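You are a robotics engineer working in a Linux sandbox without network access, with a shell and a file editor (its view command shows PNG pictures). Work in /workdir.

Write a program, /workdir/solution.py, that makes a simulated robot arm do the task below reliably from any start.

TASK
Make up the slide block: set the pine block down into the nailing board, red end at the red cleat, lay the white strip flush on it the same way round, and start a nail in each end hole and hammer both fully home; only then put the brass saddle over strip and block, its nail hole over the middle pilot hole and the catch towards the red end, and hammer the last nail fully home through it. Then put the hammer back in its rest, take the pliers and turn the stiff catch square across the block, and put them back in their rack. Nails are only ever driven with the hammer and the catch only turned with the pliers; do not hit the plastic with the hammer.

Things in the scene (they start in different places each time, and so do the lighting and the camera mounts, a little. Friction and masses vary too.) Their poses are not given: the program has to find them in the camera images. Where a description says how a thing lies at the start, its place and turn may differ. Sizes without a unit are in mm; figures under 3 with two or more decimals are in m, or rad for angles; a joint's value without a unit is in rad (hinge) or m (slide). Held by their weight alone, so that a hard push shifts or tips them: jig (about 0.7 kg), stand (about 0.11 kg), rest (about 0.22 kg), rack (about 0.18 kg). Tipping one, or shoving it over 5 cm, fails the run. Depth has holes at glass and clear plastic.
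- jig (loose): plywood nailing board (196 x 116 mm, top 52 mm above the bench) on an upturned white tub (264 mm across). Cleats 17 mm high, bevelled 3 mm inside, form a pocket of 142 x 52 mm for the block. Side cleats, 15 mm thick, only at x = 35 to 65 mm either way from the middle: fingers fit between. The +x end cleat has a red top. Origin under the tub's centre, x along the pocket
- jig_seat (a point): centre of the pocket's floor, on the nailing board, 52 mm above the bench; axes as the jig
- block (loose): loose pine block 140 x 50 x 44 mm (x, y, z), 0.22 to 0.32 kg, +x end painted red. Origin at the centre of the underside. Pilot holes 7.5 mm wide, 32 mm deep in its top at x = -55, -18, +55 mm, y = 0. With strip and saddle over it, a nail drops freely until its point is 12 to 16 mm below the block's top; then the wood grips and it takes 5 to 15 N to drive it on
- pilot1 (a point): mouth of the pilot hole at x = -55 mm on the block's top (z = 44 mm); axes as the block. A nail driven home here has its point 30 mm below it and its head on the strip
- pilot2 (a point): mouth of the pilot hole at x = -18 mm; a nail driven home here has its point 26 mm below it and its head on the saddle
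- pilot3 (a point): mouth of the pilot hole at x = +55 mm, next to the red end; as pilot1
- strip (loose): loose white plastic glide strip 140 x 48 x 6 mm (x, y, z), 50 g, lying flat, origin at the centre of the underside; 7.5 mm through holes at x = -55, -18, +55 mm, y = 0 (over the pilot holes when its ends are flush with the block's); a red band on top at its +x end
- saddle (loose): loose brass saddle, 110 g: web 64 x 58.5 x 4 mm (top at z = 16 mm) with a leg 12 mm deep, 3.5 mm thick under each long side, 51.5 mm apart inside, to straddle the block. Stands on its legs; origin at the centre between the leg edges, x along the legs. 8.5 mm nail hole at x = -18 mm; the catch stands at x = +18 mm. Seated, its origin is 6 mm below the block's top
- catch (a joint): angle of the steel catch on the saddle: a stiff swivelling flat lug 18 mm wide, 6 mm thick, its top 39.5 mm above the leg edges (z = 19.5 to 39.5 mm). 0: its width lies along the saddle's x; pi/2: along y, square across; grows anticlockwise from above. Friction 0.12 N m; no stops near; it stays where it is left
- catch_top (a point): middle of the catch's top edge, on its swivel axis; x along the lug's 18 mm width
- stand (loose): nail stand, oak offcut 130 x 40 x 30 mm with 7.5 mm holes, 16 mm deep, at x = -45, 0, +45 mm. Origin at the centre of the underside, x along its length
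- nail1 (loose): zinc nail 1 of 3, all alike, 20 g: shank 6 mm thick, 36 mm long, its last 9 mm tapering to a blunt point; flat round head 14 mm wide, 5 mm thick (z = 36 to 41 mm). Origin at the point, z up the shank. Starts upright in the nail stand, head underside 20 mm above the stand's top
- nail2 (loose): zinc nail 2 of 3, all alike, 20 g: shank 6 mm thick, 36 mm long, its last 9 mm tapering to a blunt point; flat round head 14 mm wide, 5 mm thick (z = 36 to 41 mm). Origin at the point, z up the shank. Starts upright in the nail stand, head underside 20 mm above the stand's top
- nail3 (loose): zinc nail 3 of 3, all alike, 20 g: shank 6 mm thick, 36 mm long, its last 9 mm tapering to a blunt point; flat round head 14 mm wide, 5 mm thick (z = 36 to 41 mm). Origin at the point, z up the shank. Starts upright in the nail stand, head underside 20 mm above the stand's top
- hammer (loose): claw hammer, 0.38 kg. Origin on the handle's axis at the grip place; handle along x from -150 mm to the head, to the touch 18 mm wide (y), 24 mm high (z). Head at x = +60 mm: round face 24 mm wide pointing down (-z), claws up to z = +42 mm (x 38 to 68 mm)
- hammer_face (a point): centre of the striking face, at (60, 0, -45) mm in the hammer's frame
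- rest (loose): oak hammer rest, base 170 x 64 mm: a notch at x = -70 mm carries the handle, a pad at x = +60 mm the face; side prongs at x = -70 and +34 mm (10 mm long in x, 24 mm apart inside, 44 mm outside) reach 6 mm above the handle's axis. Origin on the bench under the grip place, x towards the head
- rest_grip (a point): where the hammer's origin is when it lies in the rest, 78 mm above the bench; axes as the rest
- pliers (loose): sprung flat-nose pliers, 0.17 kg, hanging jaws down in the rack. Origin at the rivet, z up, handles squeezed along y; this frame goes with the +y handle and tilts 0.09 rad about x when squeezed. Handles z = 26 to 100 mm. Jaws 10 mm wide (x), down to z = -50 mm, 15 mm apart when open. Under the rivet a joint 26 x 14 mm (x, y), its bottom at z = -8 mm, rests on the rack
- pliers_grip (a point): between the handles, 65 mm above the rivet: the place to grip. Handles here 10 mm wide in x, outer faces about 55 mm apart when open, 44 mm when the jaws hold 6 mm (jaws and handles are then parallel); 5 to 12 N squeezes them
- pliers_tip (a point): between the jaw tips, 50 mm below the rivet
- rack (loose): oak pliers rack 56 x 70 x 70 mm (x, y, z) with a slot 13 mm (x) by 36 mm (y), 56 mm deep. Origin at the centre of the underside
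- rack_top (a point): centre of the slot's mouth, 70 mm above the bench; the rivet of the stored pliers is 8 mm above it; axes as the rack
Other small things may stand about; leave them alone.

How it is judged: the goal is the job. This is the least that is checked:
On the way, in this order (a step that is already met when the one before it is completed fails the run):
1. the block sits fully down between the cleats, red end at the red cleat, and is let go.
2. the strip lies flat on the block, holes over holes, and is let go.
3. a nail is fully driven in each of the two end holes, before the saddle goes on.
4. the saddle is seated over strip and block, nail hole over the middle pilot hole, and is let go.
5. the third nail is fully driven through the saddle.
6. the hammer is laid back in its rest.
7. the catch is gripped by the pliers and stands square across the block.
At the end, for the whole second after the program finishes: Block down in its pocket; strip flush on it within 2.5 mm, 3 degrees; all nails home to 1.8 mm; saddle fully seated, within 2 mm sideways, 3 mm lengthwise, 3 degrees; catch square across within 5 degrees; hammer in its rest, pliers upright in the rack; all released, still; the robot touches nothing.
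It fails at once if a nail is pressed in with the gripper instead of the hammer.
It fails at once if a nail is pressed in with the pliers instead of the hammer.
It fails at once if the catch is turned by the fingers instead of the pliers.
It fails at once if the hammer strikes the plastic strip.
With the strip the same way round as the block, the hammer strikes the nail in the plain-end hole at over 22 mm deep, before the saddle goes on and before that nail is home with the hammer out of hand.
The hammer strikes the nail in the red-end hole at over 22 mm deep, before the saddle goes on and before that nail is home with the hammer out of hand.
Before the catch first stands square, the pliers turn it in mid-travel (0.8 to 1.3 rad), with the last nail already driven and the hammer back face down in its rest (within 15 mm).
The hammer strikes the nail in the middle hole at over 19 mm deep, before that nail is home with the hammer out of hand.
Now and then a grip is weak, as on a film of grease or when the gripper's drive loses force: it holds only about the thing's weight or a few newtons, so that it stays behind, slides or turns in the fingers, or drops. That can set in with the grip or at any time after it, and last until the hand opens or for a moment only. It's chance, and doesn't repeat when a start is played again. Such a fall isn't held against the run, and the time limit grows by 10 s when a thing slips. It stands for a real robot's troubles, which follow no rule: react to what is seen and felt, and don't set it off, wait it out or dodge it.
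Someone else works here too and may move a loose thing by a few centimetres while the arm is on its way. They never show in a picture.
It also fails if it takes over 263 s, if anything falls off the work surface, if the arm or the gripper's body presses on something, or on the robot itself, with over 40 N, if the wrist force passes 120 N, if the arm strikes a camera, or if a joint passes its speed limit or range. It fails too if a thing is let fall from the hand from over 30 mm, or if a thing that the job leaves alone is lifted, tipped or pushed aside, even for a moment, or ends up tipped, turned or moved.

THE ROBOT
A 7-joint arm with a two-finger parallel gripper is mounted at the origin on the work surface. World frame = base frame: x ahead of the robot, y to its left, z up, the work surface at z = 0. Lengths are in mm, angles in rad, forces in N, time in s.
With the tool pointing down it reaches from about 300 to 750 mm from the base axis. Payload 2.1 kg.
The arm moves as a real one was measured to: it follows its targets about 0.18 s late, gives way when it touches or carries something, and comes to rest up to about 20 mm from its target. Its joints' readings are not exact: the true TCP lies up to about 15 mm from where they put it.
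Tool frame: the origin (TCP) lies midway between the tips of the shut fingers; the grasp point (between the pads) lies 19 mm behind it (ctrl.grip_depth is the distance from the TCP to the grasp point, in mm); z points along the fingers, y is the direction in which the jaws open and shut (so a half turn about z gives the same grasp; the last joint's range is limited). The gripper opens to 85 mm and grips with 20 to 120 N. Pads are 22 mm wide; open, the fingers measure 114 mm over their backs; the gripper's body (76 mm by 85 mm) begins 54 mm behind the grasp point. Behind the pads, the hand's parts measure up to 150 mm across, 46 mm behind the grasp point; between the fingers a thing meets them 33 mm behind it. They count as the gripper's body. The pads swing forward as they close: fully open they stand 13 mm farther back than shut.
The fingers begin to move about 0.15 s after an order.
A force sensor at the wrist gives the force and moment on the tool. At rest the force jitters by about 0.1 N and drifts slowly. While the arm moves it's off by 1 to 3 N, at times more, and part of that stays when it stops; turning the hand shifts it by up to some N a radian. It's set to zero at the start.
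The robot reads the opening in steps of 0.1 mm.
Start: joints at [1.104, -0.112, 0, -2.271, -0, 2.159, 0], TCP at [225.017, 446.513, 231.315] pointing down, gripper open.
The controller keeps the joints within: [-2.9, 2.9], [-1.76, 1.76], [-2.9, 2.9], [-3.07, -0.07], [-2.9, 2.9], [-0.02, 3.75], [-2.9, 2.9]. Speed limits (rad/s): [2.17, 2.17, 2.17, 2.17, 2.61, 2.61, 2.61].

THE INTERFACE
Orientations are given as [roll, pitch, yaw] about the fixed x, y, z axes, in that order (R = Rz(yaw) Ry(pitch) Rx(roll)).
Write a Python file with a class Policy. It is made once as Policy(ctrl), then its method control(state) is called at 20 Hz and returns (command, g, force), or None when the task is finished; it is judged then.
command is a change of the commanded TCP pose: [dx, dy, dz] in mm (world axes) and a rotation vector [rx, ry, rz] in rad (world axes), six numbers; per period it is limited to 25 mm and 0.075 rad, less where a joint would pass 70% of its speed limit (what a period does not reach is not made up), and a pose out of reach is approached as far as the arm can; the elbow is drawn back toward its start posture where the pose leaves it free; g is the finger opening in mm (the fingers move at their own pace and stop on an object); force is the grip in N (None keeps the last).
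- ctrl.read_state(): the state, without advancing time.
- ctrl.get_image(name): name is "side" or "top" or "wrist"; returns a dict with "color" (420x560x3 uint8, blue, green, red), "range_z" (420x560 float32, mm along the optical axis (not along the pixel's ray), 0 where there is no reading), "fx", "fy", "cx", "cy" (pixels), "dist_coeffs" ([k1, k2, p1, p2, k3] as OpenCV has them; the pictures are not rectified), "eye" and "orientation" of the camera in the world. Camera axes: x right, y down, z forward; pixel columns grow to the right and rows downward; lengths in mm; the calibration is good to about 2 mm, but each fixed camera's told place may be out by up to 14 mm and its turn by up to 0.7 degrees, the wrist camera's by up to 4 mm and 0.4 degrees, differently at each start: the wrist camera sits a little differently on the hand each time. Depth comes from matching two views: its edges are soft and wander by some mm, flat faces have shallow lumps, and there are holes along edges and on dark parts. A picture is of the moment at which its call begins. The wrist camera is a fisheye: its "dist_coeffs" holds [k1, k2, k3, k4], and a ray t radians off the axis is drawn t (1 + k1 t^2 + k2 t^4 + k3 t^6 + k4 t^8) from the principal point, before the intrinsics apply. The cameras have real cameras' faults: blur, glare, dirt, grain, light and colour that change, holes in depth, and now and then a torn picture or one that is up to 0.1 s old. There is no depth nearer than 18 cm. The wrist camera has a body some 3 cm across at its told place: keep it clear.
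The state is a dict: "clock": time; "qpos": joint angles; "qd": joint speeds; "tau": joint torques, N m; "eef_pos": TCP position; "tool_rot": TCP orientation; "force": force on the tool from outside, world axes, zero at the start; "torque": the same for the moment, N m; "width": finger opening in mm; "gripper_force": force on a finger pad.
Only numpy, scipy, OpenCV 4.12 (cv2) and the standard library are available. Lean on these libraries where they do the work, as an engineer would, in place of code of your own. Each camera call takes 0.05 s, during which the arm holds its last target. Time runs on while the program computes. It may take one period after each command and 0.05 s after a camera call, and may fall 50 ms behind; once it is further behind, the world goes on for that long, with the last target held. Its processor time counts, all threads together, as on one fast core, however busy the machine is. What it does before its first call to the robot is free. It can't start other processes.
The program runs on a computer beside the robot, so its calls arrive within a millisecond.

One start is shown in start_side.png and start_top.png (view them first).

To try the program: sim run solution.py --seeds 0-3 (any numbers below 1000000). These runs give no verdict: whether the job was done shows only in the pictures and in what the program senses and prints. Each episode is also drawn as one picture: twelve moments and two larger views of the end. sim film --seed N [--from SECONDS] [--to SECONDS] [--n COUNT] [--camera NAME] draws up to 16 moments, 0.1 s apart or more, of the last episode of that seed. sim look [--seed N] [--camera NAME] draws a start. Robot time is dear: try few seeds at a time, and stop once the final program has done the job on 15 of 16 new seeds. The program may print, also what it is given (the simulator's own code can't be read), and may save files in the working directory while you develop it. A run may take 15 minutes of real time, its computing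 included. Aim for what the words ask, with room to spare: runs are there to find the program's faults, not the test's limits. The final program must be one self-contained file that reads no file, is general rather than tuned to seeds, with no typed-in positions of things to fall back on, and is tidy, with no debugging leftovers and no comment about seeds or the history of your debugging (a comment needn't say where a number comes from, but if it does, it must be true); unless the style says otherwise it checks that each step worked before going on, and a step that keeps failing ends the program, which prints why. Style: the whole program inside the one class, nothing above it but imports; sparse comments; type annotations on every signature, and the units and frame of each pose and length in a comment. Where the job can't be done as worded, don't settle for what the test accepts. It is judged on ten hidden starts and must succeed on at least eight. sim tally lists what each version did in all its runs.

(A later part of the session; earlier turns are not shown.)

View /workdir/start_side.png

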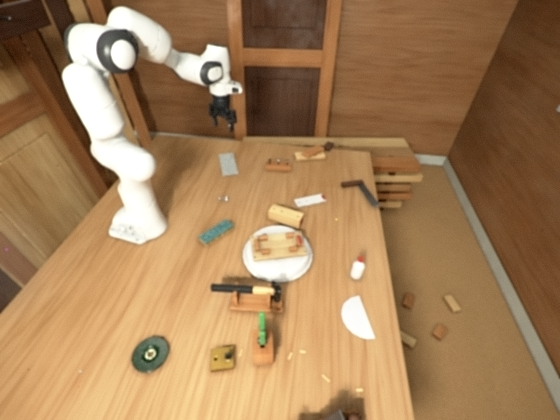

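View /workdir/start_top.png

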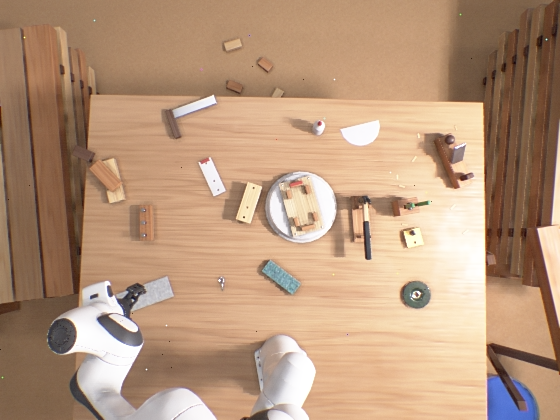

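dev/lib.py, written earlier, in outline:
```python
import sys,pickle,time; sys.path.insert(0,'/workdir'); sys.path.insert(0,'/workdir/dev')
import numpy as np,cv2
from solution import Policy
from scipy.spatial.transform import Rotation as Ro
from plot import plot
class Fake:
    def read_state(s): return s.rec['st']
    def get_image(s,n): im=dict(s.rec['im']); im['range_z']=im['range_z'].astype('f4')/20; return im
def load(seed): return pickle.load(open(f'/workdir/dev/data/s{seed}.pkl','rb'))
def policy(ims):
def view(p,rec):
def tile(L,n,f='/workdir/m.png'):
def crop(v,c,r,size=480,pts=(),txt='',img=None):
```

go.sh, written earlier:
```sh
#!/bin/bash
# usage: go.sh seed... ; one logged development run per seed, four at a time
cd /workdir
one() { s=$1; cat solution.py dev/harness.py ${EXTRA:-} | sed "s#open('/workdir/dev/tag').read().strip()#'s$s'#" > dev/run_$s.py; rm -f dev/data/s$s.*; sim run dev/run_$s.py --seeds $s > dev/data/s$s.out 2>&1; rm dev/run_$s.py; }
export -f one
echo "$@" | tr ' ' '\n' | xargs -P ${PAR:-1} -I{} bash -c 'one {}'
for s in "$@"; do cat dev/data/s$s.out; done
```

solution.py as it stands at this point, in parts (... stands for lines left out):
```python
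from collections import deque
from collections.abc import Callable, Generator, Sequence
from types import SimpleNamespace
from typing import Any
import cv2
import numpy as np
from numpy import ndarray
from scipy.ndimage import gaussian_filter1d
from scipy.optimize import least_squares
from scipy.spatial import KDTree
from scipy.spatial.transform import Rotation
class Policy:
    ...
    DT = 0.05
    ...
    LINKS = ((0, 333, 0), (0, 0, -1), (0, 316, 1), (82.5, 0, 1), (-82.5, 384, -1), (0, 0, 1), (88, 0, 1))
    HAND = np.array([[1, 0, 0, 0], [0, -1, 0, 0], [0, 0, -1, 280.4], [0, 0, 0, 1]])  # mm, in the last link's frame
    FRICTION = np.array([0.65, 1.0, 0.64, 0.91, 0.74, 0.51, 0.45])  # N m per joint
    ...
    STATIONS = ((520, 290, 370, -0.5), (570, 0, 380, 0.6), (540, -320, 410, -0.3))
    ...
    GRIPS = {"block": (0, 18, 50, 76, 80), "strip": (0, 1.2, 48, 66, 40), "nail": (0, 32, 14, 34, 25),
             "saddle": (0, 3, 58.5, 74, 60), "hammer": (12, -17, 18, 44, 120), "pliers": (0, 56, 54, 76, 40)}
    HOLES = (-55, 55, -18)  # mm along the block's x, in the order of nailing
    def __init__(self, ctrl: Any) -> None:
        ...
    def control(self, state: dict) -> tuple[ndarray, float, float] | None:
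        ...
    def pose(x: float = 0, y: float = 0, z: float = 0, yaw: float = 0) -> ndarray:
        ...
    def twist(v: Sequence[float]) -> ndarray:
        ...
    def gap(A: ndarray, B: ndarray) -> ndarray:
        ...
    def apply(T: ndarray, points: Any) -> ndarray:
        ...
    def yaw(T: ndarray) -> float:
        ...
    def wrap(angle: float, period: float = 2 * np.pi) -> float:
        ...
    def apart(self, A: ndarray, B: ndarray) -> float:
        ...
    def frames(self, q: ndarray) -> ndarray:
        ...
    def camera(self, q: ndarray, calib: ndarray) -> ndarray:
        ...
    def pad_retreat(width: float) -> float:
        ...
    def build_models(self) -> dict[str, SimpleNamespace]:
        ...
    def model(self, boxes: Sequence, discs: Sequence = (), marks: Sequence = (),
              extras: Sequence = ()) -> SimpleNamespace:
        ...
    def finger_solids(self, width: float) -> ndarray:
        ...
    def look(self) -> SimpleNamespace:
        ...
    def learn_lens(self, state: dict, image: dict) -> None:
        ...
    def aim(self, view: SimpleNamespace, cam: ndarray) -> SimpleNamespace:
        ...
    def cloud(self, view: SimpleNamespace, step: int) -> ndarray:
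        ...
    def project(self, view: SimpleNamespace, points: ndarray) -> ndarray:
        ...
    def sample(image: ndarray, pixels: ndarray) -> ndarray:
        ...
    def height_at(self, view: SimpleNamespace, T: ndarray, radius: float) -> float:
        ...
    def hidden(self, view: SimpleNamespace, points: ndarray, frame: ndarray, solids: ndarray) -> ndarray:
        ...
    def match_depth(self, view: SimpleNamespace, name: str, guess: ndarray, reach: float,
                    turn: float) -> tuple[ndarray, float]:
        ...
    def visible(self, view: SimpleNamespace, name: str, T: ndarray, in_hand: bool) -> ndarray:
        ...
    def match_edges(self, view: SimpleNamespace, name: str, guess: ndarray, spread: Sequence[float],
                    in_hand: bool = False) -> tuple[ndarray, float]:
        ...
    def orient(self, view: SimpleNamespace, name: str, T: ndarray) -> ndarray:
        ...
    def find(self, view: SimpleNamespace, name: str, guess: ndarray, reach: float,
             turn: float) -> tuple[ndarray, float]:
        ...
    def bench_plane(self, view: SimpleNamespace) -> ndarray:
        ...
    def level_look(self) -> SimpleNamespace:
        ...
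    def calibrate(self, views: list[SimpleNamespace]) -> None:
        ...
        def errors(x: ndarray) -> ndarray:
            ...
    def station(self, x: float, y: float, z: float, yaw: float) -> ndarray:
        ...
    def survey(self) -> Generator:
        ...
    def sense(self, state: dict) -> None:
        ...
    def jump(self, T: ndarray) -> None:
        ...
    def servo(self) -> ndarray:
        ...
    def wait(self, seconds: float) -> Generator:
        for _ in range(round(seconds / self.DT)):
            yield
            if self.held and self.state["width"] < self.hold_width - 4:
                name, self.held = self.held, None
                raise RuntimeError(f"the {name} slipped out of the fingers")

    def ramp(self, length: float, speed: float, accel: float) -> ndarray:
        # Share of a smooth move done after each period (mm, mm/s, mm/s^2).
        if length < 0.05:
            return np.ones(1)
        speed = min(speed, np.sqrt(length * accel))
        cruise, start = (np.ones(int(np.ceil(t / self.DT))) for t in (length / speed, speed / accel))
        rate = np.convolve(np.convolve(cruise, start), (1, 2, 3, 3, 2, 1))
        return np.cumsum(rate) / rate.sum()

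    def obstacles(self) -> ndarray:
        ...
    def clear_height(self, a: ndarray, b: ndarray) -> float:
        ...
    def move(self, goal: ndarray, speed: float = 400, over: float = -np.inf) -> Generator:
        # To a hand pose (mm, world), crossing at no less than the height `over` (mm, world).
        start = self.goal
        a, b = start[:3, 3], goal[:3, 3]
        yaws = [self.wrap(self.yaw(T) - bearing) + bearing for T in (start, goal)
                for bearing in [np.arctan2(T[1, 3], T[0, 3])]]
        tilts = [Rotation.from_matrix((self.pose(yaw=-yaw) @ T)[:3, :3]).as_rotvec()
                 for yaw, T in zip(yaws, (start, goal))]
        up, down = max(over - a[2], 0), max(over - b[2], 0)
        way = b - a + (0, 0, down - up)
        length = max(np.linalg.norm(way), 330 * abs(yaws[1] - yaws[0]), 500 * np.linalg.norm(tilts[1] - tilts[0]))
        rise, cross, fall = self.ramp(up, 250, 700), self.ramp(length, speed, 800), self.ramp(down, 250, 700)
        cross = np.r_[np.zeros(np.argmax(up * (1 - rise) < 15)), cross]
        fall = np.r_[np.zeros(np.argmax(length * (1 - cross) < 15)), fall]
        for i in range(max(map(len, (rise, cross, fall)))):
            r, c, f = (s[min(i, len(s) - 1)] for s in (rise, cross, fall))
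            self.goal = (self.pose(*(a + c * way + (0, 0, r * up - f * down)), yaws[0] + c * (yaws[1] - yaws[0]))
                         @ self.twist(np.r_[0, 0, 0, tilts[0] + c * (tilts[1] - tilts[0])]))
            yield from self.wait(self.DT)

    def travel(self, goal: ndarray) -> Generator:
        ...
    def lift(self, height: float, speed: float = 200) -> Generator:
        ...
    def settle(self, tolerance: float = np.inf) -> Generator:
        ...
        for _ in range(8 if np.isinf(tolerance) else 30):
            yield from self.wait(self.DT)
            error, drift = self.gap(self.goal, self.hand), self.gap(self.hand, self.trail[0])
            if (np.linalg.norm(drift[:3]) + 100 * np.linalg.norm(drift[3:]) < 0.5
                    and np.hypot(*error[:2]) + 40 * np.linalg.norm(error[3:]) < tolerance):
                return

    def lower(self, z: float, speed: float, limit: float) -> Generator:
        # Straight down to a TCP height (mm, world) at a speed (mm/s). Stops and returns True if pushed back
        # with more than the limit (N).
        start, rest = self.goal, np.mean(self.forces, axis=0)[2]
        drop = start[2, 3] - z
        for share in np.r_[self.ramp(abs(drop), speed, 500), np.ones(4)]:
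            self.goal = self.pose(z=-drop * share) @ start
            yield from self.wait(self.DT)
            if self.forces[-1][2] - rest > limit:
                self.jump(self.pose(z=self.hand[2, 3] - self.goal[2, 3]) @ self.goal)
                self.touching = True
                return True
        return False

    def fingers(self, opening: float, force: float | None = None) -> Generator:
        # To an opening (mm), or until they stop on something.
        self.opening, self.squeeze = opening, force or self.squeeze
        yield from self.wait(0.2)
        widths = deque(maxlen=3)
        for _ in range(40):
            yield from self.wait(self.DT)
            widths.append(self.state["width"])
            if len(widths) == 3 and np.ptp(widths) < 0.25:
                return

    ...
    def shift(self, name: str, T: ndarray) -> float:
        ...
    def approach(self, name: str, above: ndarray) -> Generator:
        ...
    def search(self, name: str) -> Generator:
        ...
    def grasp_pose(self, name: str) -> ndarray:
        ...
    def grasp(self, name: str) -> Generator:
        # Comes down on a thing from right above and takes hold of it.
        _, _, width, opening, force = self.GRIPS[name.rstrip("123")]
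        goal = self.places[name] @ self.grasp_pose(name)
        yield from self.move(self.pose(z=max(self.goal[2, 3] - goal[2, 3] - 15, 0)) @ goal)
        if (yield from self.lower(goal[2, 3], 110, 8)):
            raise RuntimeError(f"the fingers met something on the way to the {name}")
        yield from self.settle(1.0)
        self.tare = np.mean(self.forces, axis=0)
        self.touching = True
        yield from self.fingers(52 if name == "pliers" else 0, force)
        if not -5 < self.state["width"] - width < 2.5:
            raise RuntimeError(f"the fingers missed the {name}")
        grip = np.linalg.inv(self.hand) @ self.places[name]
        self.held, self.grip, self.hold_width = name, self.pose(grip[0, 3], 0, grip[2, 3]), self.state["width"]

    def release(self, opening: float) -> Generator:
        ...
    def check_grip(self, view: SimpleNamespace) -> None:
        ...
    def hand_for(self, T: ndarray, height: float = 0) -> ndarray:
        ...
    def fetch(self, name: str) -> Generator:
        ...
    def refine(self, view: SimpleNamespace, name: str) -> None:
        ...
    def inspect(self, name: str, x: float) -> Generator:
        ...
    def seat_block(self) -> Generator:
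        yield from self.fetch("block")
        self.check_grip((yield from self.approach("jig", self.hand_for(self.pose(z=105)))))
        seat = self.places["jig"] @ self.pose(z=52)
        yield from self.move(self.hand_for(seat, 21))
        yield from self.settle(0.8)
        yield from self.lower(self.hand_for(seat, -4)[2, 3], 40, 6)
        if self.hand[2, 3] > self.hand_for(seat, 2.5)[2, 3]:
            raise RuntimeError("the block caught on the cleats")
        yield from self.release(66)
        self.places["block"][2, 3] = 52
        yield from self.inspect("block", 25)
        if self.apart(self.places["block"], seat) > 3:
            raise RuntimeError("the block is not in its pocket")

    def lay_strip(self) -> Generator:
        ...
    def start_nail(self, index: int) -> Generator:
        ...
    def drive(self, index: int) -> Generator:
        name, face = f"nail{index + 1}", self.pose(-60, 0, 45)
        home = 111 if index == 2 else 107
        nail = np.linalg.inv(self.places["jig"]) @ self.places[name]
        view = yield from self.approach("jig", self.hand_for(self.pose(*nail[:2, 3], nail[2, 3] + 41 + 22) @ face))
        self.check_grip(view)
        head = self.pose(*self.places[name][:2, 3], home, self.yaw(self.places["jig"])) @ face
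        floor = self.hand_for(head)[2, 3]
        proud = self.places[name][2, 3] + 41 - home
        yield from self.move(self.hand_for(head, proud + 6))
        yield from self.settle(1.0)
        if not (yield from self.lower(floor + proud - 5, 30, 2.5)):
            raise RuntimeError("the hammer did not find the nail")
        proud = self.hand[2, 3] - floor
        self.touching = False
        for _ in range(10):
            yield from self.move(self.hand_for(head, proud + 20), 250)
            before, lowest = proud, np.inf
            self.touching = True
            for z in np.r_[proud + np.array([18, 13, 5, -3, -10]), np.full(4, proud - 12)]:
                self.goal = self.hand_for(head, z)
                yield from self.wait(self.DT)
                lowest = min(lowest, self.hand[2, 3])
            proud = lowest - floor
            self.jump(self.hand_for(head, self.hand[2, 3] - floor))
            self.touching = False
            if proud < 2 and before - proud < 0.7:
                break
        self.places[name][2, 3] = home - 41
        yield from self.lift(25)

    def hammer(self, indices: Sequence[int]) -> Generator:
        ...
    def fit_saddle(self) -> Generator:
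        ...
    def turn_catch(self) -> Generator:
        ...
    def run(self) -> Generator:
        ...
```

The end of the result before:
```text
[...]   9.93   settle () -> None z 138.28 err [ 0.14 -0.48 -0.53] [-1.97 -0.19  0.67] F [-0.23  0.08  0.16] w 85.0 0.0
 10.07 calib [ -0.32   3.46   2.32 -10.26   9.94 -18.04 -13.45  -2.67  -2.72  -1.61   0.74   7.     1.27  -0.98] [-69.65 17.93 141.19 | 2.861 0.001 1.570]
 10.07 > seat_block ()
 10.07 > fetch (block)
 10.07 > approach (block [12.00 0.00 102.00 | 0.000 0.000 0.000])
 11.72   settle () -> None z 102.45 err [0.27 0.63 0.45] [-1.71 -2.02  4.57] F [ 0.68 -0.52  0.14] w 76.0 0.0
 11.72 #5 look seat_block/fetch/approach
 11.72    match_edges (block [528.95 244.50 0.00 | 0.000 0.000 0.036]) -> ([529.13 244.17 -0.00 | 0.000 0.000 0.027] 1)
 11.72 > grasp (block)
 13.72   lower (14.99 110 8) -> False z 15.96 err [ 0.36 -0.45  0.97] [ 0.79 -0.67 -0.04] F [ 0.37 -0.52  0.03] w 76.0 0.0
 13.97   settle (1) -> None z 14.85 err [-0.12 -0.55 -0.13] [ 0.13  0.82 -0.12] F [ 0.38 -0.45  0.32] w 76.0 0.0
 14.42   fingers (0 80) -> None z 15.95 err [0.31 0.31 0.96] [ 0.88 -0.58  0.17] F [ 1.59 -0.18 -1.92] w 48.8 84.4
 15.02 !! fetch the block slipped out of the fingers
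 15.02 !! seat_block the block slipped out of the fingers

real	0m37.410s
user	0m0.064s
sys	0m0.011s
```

```bash
cd /workdir; python3 - <<'E'
import sys; sys.path.insert(0,'dev')
from lib import *
log,ims=load(0)
for l in log[-26:]: s=l[0]; print(round(s['clock'],2),l[1][:3,3],s['force'],round(s['width'],1),round(s['gripper_force'],1))
E
sim film --seed 0 --from 14 --to 16.3 --n 8 --camera wrist
```

```text
13.72 [529.49 243.72  15.96] [ 0.37 -0.52  0.03] 76.0 0.0
13.77 [529.31 243.66  15.6 ] [ 0.6  -0.53  0.33] 76.0 0.0
13.82 [529.11 243.58  15.19] [ 0.74 -0.79 -0.07] 76.0 0.0
13.87 [528.95 243.53  14.87] [ 0.44 -0.57  0.15] 76.0 0.0
13.92 [528.91 243.53  14.78] [ 0.2  -0.59 -0.05] 76.0 0.0
13.97 [529.01 243.62  14.85] [ 0.38 -0.45  0.32] 76.0 0.0
14.02 [529.08 243.69  14.92] [ 0.55 -0.36  0.26] 76.0 0.0
14.07 [529.13 243.74  14.94] [ 0.58 -0.24  0.25] 76.0 0.0
14.12 [529.14 243.73  14.95] [ 0.62 -0.62  0.21] 76.0 0.0
14.17 [529.12 243.76  14.95] [ 0.56 -0.16  0.23] 70.3 0.0
14.22 [529.1  243.8   14.95] [ 0.54 -0.39  0.29] 63.2 0.0
14.27 [529.1  243.8   14.95] [ 0.23 -0.6   0.16] 55.9 0.0
14.32 [529.33 244.03  15.26] [-10.78  -6.47  25.09] 48.8 78.9
14.37 [529.73 244.49  16.5 ] [ 1.18 -0.12 -1.04] 48.8 84.4
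14.42 [529.44 244.48  15.95] [ 1.59 -0.18 -1.92] 48.8 84.4
14.47 [529.34 244.43  15.36] [ 2.5  -0.25 -0.33] 48.8 84.7
14.52 [529.47 244.52  15.36] [ 0.31 -0.9   1.81] 48.8 85.5
14.57 [529.5  244.52  15.42] [ 1.33 -0.78 -1.51] 48.8 85.1
14.62 [529.34 244.45  15.37] [ 1.08 -0.3  -1.8 ] 49.7 17.8
14.67 [529.36 244.48  16.01] [ 0.72 -0.62 -1.95] 49.8 11.4
14.72 [529.44 244.53  18.07] [ 0.52 -1.3  -2.17] 49.8 10.4
14.77 [529.58 244.54  21.87] [ 0.81 -1.   -1.21] 49.8 9.2
14.82 [529.81 244.53  27.07] [ 0.33 -1.32 -0.63] 49.8 7.6
14.87 [530.14 244.51  32.71] [ 0.33 -2.08 -0.82] 49.8 6.1
14.92 [530.43 244.49  37.44] [ 0.9  -2.12 -0.02] 49.7 7.1
14.97 [530.45 244.47  40.25] [ 0.63 -1.18  0.69] 49.1 9.9
picture: /workdir/pics/part_0_0.png
```

View /workdir/pics/part_0_0.png

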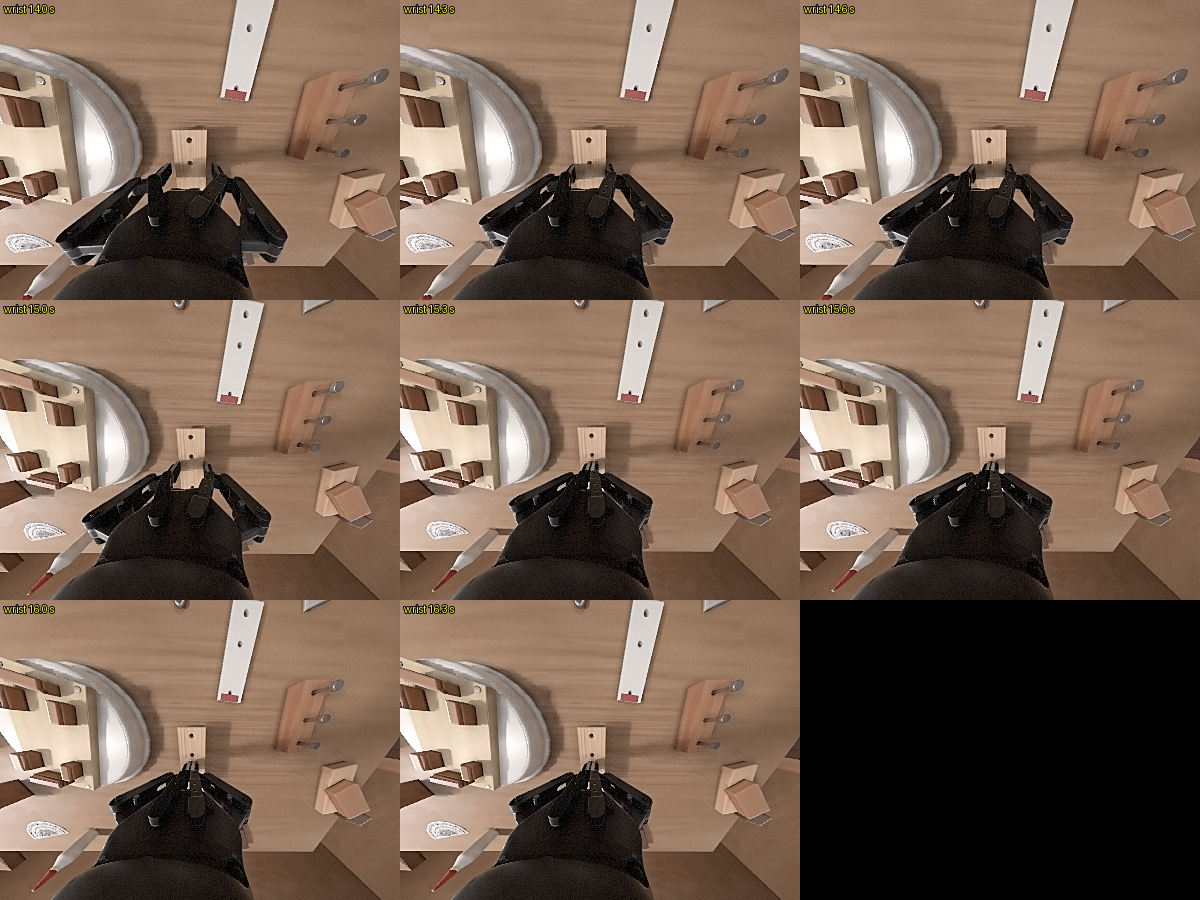

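```bash
cd /workdir; python3 - <<'E'
s=open('solution.py').read()
a=s.index("    def lower("); b=s.index("    def fingers(")
s=s[:a]+'''    def lower(self, goal: ndarray, speed: float, limit: float) -> Generator:
        # Down to a hand pose (mm, world) at a speed (mm/s), making up any side step at the outset.
        # Stops and returns True if pushed back with more than the limit (N).
        start, rest = self.goal, np.mean(self.forces, axis=0)[2]
        way = self.gap(goal, start)
        down, side = self.ramp(abs(way[2]), speed, 500), self.ramp(np.hypot(*way[:2]), 150, 500)
        for i in range(max(len(down), len(side)) + 3):
            done = way * side[min(i, len(side) - 1)]
            done[2] = way[2] * down[min(i, len(down) - 1)]
            self.goal = self.twist(np.r_[0, 0, 0, done[3:]]) @ start
            self.goal[:3, 3] = start[:3, 3] + done[:3]
            yield from self.wait(self.DT)
            if self.forces[-1][2] - rest > limit:
                self.jump(self.pose(z=self.hand[2, 3] - self.goal[2, 3]) @ self.goal)
                self.touching = True
                return True
        return False

'''+s[b:]
import re
s=re.sub(r'self\.lower\((self\.hand_for\([^\[]*\))\[2, 3\],',r'self.lower(\1,',s)
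s=s.replace("self.lower(floor + proud - 5,","self.lower(self.hand_for(head, proud - 5),")
s=s.replace('''        yield from self.move(self.pose(z=max(self.goal[2, 3] - goal[2, 3] - 15, 0)) @ goal)
        if (yield from self.lower(goal[2, 3], 110, 8)):''','''        if (yield from self.lower(goal, 110, 8)):''')
s=s.replace('''        yield from self.settle(1.0)
        self.tare = np.mean(self.forces, axis=0)
        self.touching = True
''','''        self.opening = width + 7
        yield from self.settle(1.0)
        self.tare = np.mean(self.forces, axis=0)
        self.touching = True
        for self.opening in np.arange(width + 4, width - 3, -1.5):
            yield from self.wait(self.DT)
''')
s=s.replace('''    def ramp(self, length: float, speed: float, accel: float) -> ndarray:
        # Share of a smooth move done after each period (mm, mm/s, mm/s^2).
        if length < 0.05:
            return np.ones(1)
''','''    def ramp(self, length: float, speed: float, accel: float) -> ndarray:
        # Share of a smooth move done after each period (mm, mm/s, mm/s^2).
        length = max(length, 0.01)
''')
a=s.index("    def run(")
s=s[:a]+'''    def persist(self, step: Callable[..., Generator], *args: Any) -> Generator:
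        for _ in range(3):
            try:
                return (yield from step(*args))
            except RuntimeError as why:
                print(why)
                if "slipped" not in str(why):
                    raise
                self.opening = 70
                yield from self.lift(50)
        raise RuntimeError("keeps failing")

    def run(self) -> Generator:
        yield from self.survey()
        yield from self.persist(self.seat_block)
        yield from self.persist(self.lay_strip)
        yield from self.persist(self.start_nail, 0)
        yield from self.persist(self.start_nail, 1)
        yield from self.persist(self.hammer, (0, 1))
        yield from self.persist(self.fit_saddle)
        yield from self.persist(self.start_nail, 2)
        yield from self.persist(self.hammer, (2,))
        yield from self.persist(self.turn_catch)
'''
s=s.replace('''        rise, cross, fall = self.ramp(up, 250, 700), self.ramp(length, speed, 800), self.ramp(down, 250, 700)
''','''        rise, cross, fall = self.ramp(up, 250, 700), self.ramp(length, speed, 800), self.ramp(down, 250, 700)
        fall = fall if down else np.ones(1)
''')
open('solution.py','w').write(s)
E
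grep -n "self.lower" solution.py; time dev/go.sh 0; grep -v "match_depth\|survey\|  find" dev/data/s0.txt | cut -c1-190
```

```text
638:        if (yield from self.lower(goal, 110, 8)):
708:        yield from self.lower(self.hand_for(seat, -4), 40, 6)
725:        yield from self.lower(self.hand_for(seat, -3), 15, 1.5)
747:        if (yield from self.lower(self.hand_for(mouth, 96 - 7 - top), 25, 2.5)):
771:        if not (yield from self.lower(self.hand_for(head, proud - 5), 30, 2.5)):
807:        yield from self.lower(self.hand_for(seat, -5), 45, 5)
820:        yield from self.lower(self.hand_for(seat, -4), 20, 4)
841:        if (yield from self.lower(self.hand_for(bite), 30, 2)):
858:        yield from self.lower(self.hand_for(seat, -4), 40, 3)
seed 0: ran (68.47 s, 0.47 s of it while the program computed)
  peaks (forces smoothed over 0.04 s; joint_speed as a share of its limit): {'wrist_N': 11.18, 'joint_speed': 0.52}
  printed:
    the jig is not to be seen
    Stopped: the jig is not to be seen
seed 0 drawn, picture: /workdir/pics/film_5_0.png
1 run
  2.40   settle () -> None z 229.01 err [0.37 0.92 0.2 ] [ 1.36 -1.87  1.07] F [ 0.3  -0.76 -0.48] w 85.0 0.0
  4.59   settle () -> None z 239.15 err [0.03 0.02 0.34] [ 4.54 -0.19  0.57] F [ 0.52 -0.28  0.03] w 85.0 0.0
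  6.86   settle () -> None z 268.12 err [ 0.12  0.28 -0.69] [ 2.03 -0.02  1.91] F [ 0.46 -0.72  0.11] w 85.0 0.0
  9.89   settle () -> None z 138.26 err [ 0.2  -0.48 -0.54] [-1.96 -0.28  0.61] F [-0.24 -0.19  0.19] w 85.0 0.0
 10.03 calib [ -0.37   3.39   2.32 -11.11   9.91 -17.24 -13.57  -2.71  -2.68  -1.79   0.77   7.01   1.28  -1.24] [-69.65 17.93 141.19 | 2.861 0.001 1.570]
 10.03 > seat_block ()
 10.03 > fetch (block)
 10.03 > approach (block [12.00 0.00 102.00 | 0.000 0.000 0.000])
 11.68   settle () -> None z 102.31 err [0.22 0.56 0.31] [-1.84 -1.72  4.2 ] F [ 0.85 -0.44  0.35] w 76.0 0.0
 11.68 #5 look persist/seat_block/fetch/approach
 11.68    match_edges (block [528.82 244.49 0.00 | 0.000 0.000 0.030]) -> ([528.97 244.02 -0.00 | 0.000 0.000 0.028] 1)
 11.68 > grasp (block)
 13.13   lower ([528.97 244.02 14.99 | 0.000 0.000 0.028] 110 8) -> False z 16.00 err [ 0.53 -0.48  1.02] [ 0.79 -1.51  1.76] F [ 0.81 -0.65  0.62] w 76.0 0.0
 13.18   settle (1) -> None z 15.81 err [ 0.43 -0.53  0.82] [ 0.64 -1.2   1.74] F [ 0.74 -0.56  0.26] w 76.0 0.0
 13.78   fingers (0 80) -> None z 15.47 err [0.39 0.   0.49] [ 0.66 -0.66  0.48] F [ 0.01 -0.67  1.7 ] w 48.8 83.6
 14.38 > approach (jig [0.40 0.00 120.47 | 0.000 0.000 0.000])
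 16.68   settle () -> None z 119.99 err [-0.29 -0.04 -0.48] [ 0.93  1.44 -8.67] F [ 0.41 -0.83 -2.95] w 48.8 83.1
 16.68 #6 look persist/seat_block/approach
 16.68    match_edges (jig [482.49 7.15 0.00 | 0.000 0.000 -0.291]) -> ([481.93 7.35 -0.00 | 0.000 0.000 -0.291] 0.893)
 16.68    match_edges (block [482.17 7.13 104.52 | 0.000 0.002 -0.299]) -> ([482.56 6.84 104.11 | 0.000 0.000 -0.297] 1)
 16.68    grip block [0.06 -0.17 -15.87 | -0.000 -0.001 0.002] None
 17.73   settle (0.8) -> None z 89.76 err [0.4  0.27 0.89] [-0.16 -2.16 -1.27] F [ 0.32 -0.84 -3.52] w 48.8 83.1
 18.53   lower ([481.95 7.52 63.87 | -0.000 0.001 -0.293] 40 6) -> True z 67.26 err [-0.2  -0.32  0.  ] [0.34 0.84 0.29] F [-10.82   1.98  34.39] w 48.8 88.5
 18.83   release (66) -> None z 67.38 err [0.27 0.04 0.12] [ 0.74 -1.14  1.05] F [ 0.7  -0.78  0.45] w 65.8 0.0
 18.83 > inspect (block 25)
 20.48   settle () -> None z 155.56 err [-0.22  0.95 -0.44] [ 0.35  0.79 -0.17] F [ 0.92 -0.57 -0.08] w 66.0 0.0
 20.48 #7 look persist/seat_block/inspect
 20.48    match_edges (block [481.72 7.04 52.00 | 0.000 0.000 -0.292]) -> ([482.08 7.29 52.00 | 0.000 -0.000 -0.293] 0.946)
 20.48 > lay_strip ()
 20.48 > fetch (strip)
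 20.48 > approach (strip [12.00 0.00 64.00 | 0.000 0.000 0.000])
 22.78   settle () -> None z 65.25 err [1.03 0.03 1.25] [-1.9  -0.76  0.78] F [ 0.9  -0.82 -0.12] w 66.0 0.0
 22.78 #8 look persist/lay_strip/fetch/approach
 22.78    match_edges (strip [336.47 322.52 0.00 | 0.000 0.000 -0.099]) -> ([336.25 322.65 0.00 | 0.000 -0.000 -0.098] 1)
 22.78 > grasp (strip)
 24.03   lower ([336.25 322.65 -1.47 | 0.000 -0.000 -0.098] 110 8) -> False z -0.31 err [ 0.27 -0.28  1.16] [ 1.03 -0.56 -0.37] F [ 0.78 -0.83 -0.17] w 66.0 0.0
 24.08   settle (1) -> None z -0.49 err [ 0.18 -0.19  0.97] [ 1.12 -0.53 -0.16] F [ 0.86 -0.66 -0.12] w 66.0 0.0
 24.68   fingers (0 40) -> None z -1.15 err [ 0.46 -0.32  0.32] [-1.42 -2.11 -0.43] F [ 0.5  -0.71  2.59] w 46.3 42.0
 25.28 > approach (jig [70.49 0.00 120.85 | 0.000 0.000 0.000])
 27.78   settle () -> None z 120.69 err [-1.71  1.38 -0.15] [ 2.64 -0.19  0.34] F [ 0.44 -0.52 -0.42] w 46.3 41.7
 27.78 #9 look persist/lay_strip/approach
 27.78    match_edges (jig [482.43 7.35 -0.00 | 0.000 0.000 -0.288]) -> ([481.85 7.77 -0.00 | 0.000 0.000 -0.293] 0.611)
 27.78    match_edges (strip [547.28 -11.37 121.85 | 0.003 0.001 -0.291]) -> ([547.21 -11.55 122.04 | 0.003 0.005 -0.287] 0.667)
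 27.78    grip strip [-0.50 -0.19 1.35 | 0.000 0.004 0.004] None
 27.78    match_edges (block [481.99 7.71 52.00 | 0.000 -0.000 -0.295]) -> ([482.09 7.09 52.00 | 0.000 -0.000 -0.291] 0.933)
 30.33   settle (0.35) -> None z 99.05 err [-0.49  0.65 -0.61] [0.4  1.52 0.65] F [ 0.78 -0.8  -0.16] w 46.3 41.7
 30.88   lower ([482.63 7.13 91.65 | 0.000 -0.004 -0.294] 15 1.5) -> True z 94.97 err [-0.49 -0.09  0.  ] [ 0.22  0.16 -0.21] F [ 0.12 -0.42  2.09] w 46.3 42.0
 31.13   release (62) -> None z 95.00 err [-0.14  0.63  0.03] [-0.8  -0.89  2.03] F [ 0.43 -0.72  0.16] w 59.5 0.0
 31.13 > inspect (strip 25)
 32.38   settle () -> None z 161.56 err [-0.85  0.22 -0.44] [-1.89  0.3  -2.3 ] F [ 0.76 -0.5  -0.02] w 62.0 0.0
 32.38 #10 look persist/lay_strip/inspect
 32.38    match_edges (strip [483.08 7.00 96.00 | 0.000 0.000 -0.277]) -> ([482.23 7.29 96.00 | 0.000 -0.000 -0.290] 1)
 32.38 > start_nail (0)
 32.38 > approach (stand [-20.00 0.00 105.00 | 0.000 0.000 0.000])
 34.68   settle () -> None z 104.98 err [ 0.14  0.19 -0.02] [-0.16  1.95  1.52] F [ 0.71 -0.44  0.44] w 34.1 0.0
 34.68 #11 look persist/start_nail/approach
 34.68    match_edges (stand [440.40 459.40 0.00 | 0.000 0.000 0.087]) -> ([440.69 460.01 0.00 | -0.000 0.000 0.098] 1)
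 34.68    match_edges (nail [395.90 455.59 14.00 | -0.000 0.000 0.098]) -> ([395.63 455.42 14.00 | -0.000 0.000 0.098] 1)
 34.68 > grasp (nail1)
 35.88   lower ([395.63 455.42 46.29 | -0.000 0.000 0.098] 110 8) -> False z 47.17 err [0.66 0.29 0.88] [ 0.51 -1.91 -0.9 ] F [ 0.42 -0.66  0.37] w 34.1 0.0
 36.08   settle (1) -> None z 46.43 err [ 0.14 -0.01  0.14] [-0.64 -1.54 -4.32] F [ 0.65 -0.44  0.56] w 28.1 0.0
 36.68   fingers (0 25) -> None z 45.97 err [ 0.08 -0.11 -0.32] [-1.07 -1.07 -6.25] F [ 0.63 -0.51  0.68] w 11.6 24.3
 37.33 > approach (jig [-54.90 0.00 149.97 | 0.000 0.000 0.000])
 40.18   settle () -> None z 149.78 err [-0.29  1.08 -0.19] [-0.43  0.1   2.17] F [ 0.93 -0.25 -0.46] w 11.6 24.3
 40.18 #12 look persist/start_nail/approach
 40.18    match_edges (jig [481.85 7.77 -0.00 | 0.000 0.000 -0.289]) -> ([482.20 7.75 -0.00 | 0.000 -0.000 -0.290] 0.705)
 40.18    match_edges (strip [482.58 7.27 96.00 | 0.000 -0.000 -0.287]) -> ([482.05 7.51 96.00 | 0.000 -0.000 -0.286] 1)
 41.33   settle (0.5) -> None z 138.07 err [-0.09  0.07  0.1 ] [-1.08  0.14  1.39] F [ 0.94 -0.36 -0.03] w 11.6 24.4
 41.33 #13 look persist/start_nail
 42.48   lower ([429.38 23.02 120.97 | 0.000 -0.000 -0.286] 25 2.5) -> False z 121.08 err [-0.11  0.48  0.12] [-0.67  0.2   1.01] F [ 1.   -0.98 -0.04] w 11.6 24.4
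 42.78   release (28) -> None z 121.16 err [-0.11  1.3   0.2 ] [-0.39  0.03  3.28] F [ 1.06 -0.08  0.14] w 27.9 0.0
 44.23   settle () -> None z 177.09 err [-0.13  1.65  0.09] [-0.33 -0.43  3.4 ] F [ 0.97 -0.11  0.19] w 28.0 0.0
 44.23 #14 look persist/start_nail
 44.23    height_at ([429.29 23.05 123.00 | 0.000 -0.000 -0.286]) -> 115.79
 44.23    match_edges (nail [429.29 23.05 74.79 | 0.000 -0.000 -0.286]) -> ([430.42 26.29 74.79 | -0.000 -0.000 -0.286] 0.875)
 44.23 > start_nail (1)
 44.23 > approach (stand [25.00 0.00 105.00 | 0.000 0.000 0.000])
 46.93   settle () -> None z 105.07 err [0.91 0.01 0.07] [-2.12 -3.99  0.39] F [ 0.76 -0.32  0.12] w 34.1 0.0
 46.93 #15 look persist/start_nail/approach
 46.93    match_edges (stand [440.69 460.01 0.00 | 0.000 0.000 0.094]) -> ([441.48 459.98 -0.00 | 0.000 0.000 0.095] 0.92)
 46.93    match_edges (nail [441.48 459.98 14.00 | 0.000 0.000 0.095]) -> ([440.55 459.48 14.00 | 0.000 0.000 0.095] 1)
 46.93 > grasp (nail2)
 48.13   lower ([440.55 459.48 46.29 | 0.000 0.000 0.095] 110 8) -> False z 46.97 err [0.25 0.21 0.68] [ 0.36 -1.26  0.33] F [ 0.81 -0.7   0.12] w 34.1 0.0
 48.18   settle (1) -> None z 46.88 err [0.22 0.15 0.59] [ 0.13 -1.19 -0.57] F [ 1.04 -0.5   0.12] w 34.1 0.0
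 48.78   fingers (0 25) -> None z 46.42 err [0.16 0.03 0.14] [-0.97 -1.52 -5.63] F [ 0.75 -0.37  0.88] w 11.6 24.3
 49.43 > approach (jig [55.21 0.00 150.42 | 0.000 0.000 0.000])
 52.38   settle () -> None z 150.16 err [-0.28  2.07 -0.27] [1.72 0.44 4.08] F [ 0.62 -0.35 -0.49] w 11.6 24.4
 52.38 #16 look persist/start_nail/approach
 52.38    match_edges (jig [482.20 7.75 -0.00 | 0.000 0.000 -0.288]) -> ([482.11 7.53 0.00 | 0.000 -0.000 -0.294] 0.818)
 52.38    match_edges (strip [481.96 7.28 96.00 | 0.000 -0.000 -0.290]) -> ([482.25 7.24 96.00 | 0.000 -0.000 -0.313] 0.863)
 54.43   settle (0.5) -> None z 138.04 err [-0.17  0.1  -0.39] [-0.18  1.04 -0.57] F [ 1.05 -0.41  0.25] w 11.6 24.4
 54.43 #17 look persist/start_nail
 55.58   lower ([534.78 -9.76 121.42 | 0.000 -0.000 -0.313] 25 2.5) -> False z 121.77 err [-0.27 -0.55  0.35] [ 0.35 -0.34 -0.85] F [ 0.69 -0.94 -0.39] w 11.6 24.3
 55.88   release (28) -> None z 121.60 err [-0.23  0.78  0.18] [ 0.4  -0.08  0.13] F [ 0.63 -0.49 -0.16] w 27.9 0.0
 57.28   settle () -> None z 176.81 err [ 0.04  0.76 -0.19] [ 0.46 -0.18  1.8 ] F [ 0.79 -0.79  0.44] w 28.0 0.0
 57.28 #18 look persist/start_nail
 57.28    height_at ([534.58 -9.69 123.00 | 0.000 -0.000 -0.313]) -> 116.34
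 57.28    match_edges (nail [534.58 -9.69 75.34 | 0.000 -0.000 -0.313]) -> ([533.88 -6.66 75.34 | 0.000 -0.000 -0.313] 1)
 57.28 > hammer ((0 1))
 57.28 > approach (rest [20.00 0.00 150.00 | 0.000 0.000 0.000])
 59.23   settle () -> None z 150.14 err [-0.82 -0.07  0.14] [2.24 0.61 0.28] F [ 0.41 -0.47 -0.13] w 44.0 0.0
 59.23 #19 look persist/hammer/approach
 59.23    match_edges (rest [468.53 -323.85 0.00 | 0.000 0.000 0.101]) -> ([469.03 -325.23 0.00 | -0.000 0.000 0.095] 0.974)
 59.23    match_edges (hammer [469.03 -325.23 78.00 | -0.000 0.000 0.095]) -> ([470.34 -324.29 78.00 | -0.000 0.000 0.093] 0.885)
 59.23 > grasp (hammer)
 60.73   lower ([482.29 -323.18 61.21 | -0.000 0.000 0.093] 110 8) -> False z 61.64 err [ 0.03 -0.24  0.43] [-0.24 -0.54 -0.98] F [ 1.07 -0.68  0.04] w 44.0 0.0
 60.78   settle (1) -> None z 61.58 err [ 0.06 -0.14  0.37] [-0.13 -0.5  -0.85] F [ 1.04 -0.89  0.23] w 44.0 0.0
 61.38   fingers (0 120) -> None z 61.75 err [-0.05 -0.36  0.54] [-0.2  -0.49  0.28] F [ 0.11 -0.82  3.12] w 16.1 117.8
 61.98 > drive (0)
 61.98 > approach (jig [-103.00 2.95 166.54 | 0.000 0.000 0.000])
 65.38   settle () -> None z 166.48 err [ 0.06 -0.21 -0.06] [-0.5  -0.04  0.31] F [ 0.99 -0.6  -3.37] w 16.1 117.2
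 65.38 #20 look persist/hammer/drive/approach
 65.38    match_edges (jig [480.86 7.53 0.00 | 0.000 0.000 -0.294]) -> ([481.74 9.76 0.00 | -0.000 0.000 -0.302] 0.769)
 65.38 > search (jig)
 67.03   settle () -> None z 208.51 err [ 0.17  0.32 -0.3 ] [ 0.61 -1.32  0.07] F [ 0.96 -0.94 -3.47] w 16.1 117.2
 67.03 #21 look persist/hammer/drive/approach/search
 67.03 !! search the jig is not to be seen
 67.03 !! approach the jig is not to be seen
 67.03 !! drive the jig is not to be seen
 67.03 !! hammer the jig is not to be seen

real	1m46.513s
user	0m0.056s
sys	0m0.014s
```

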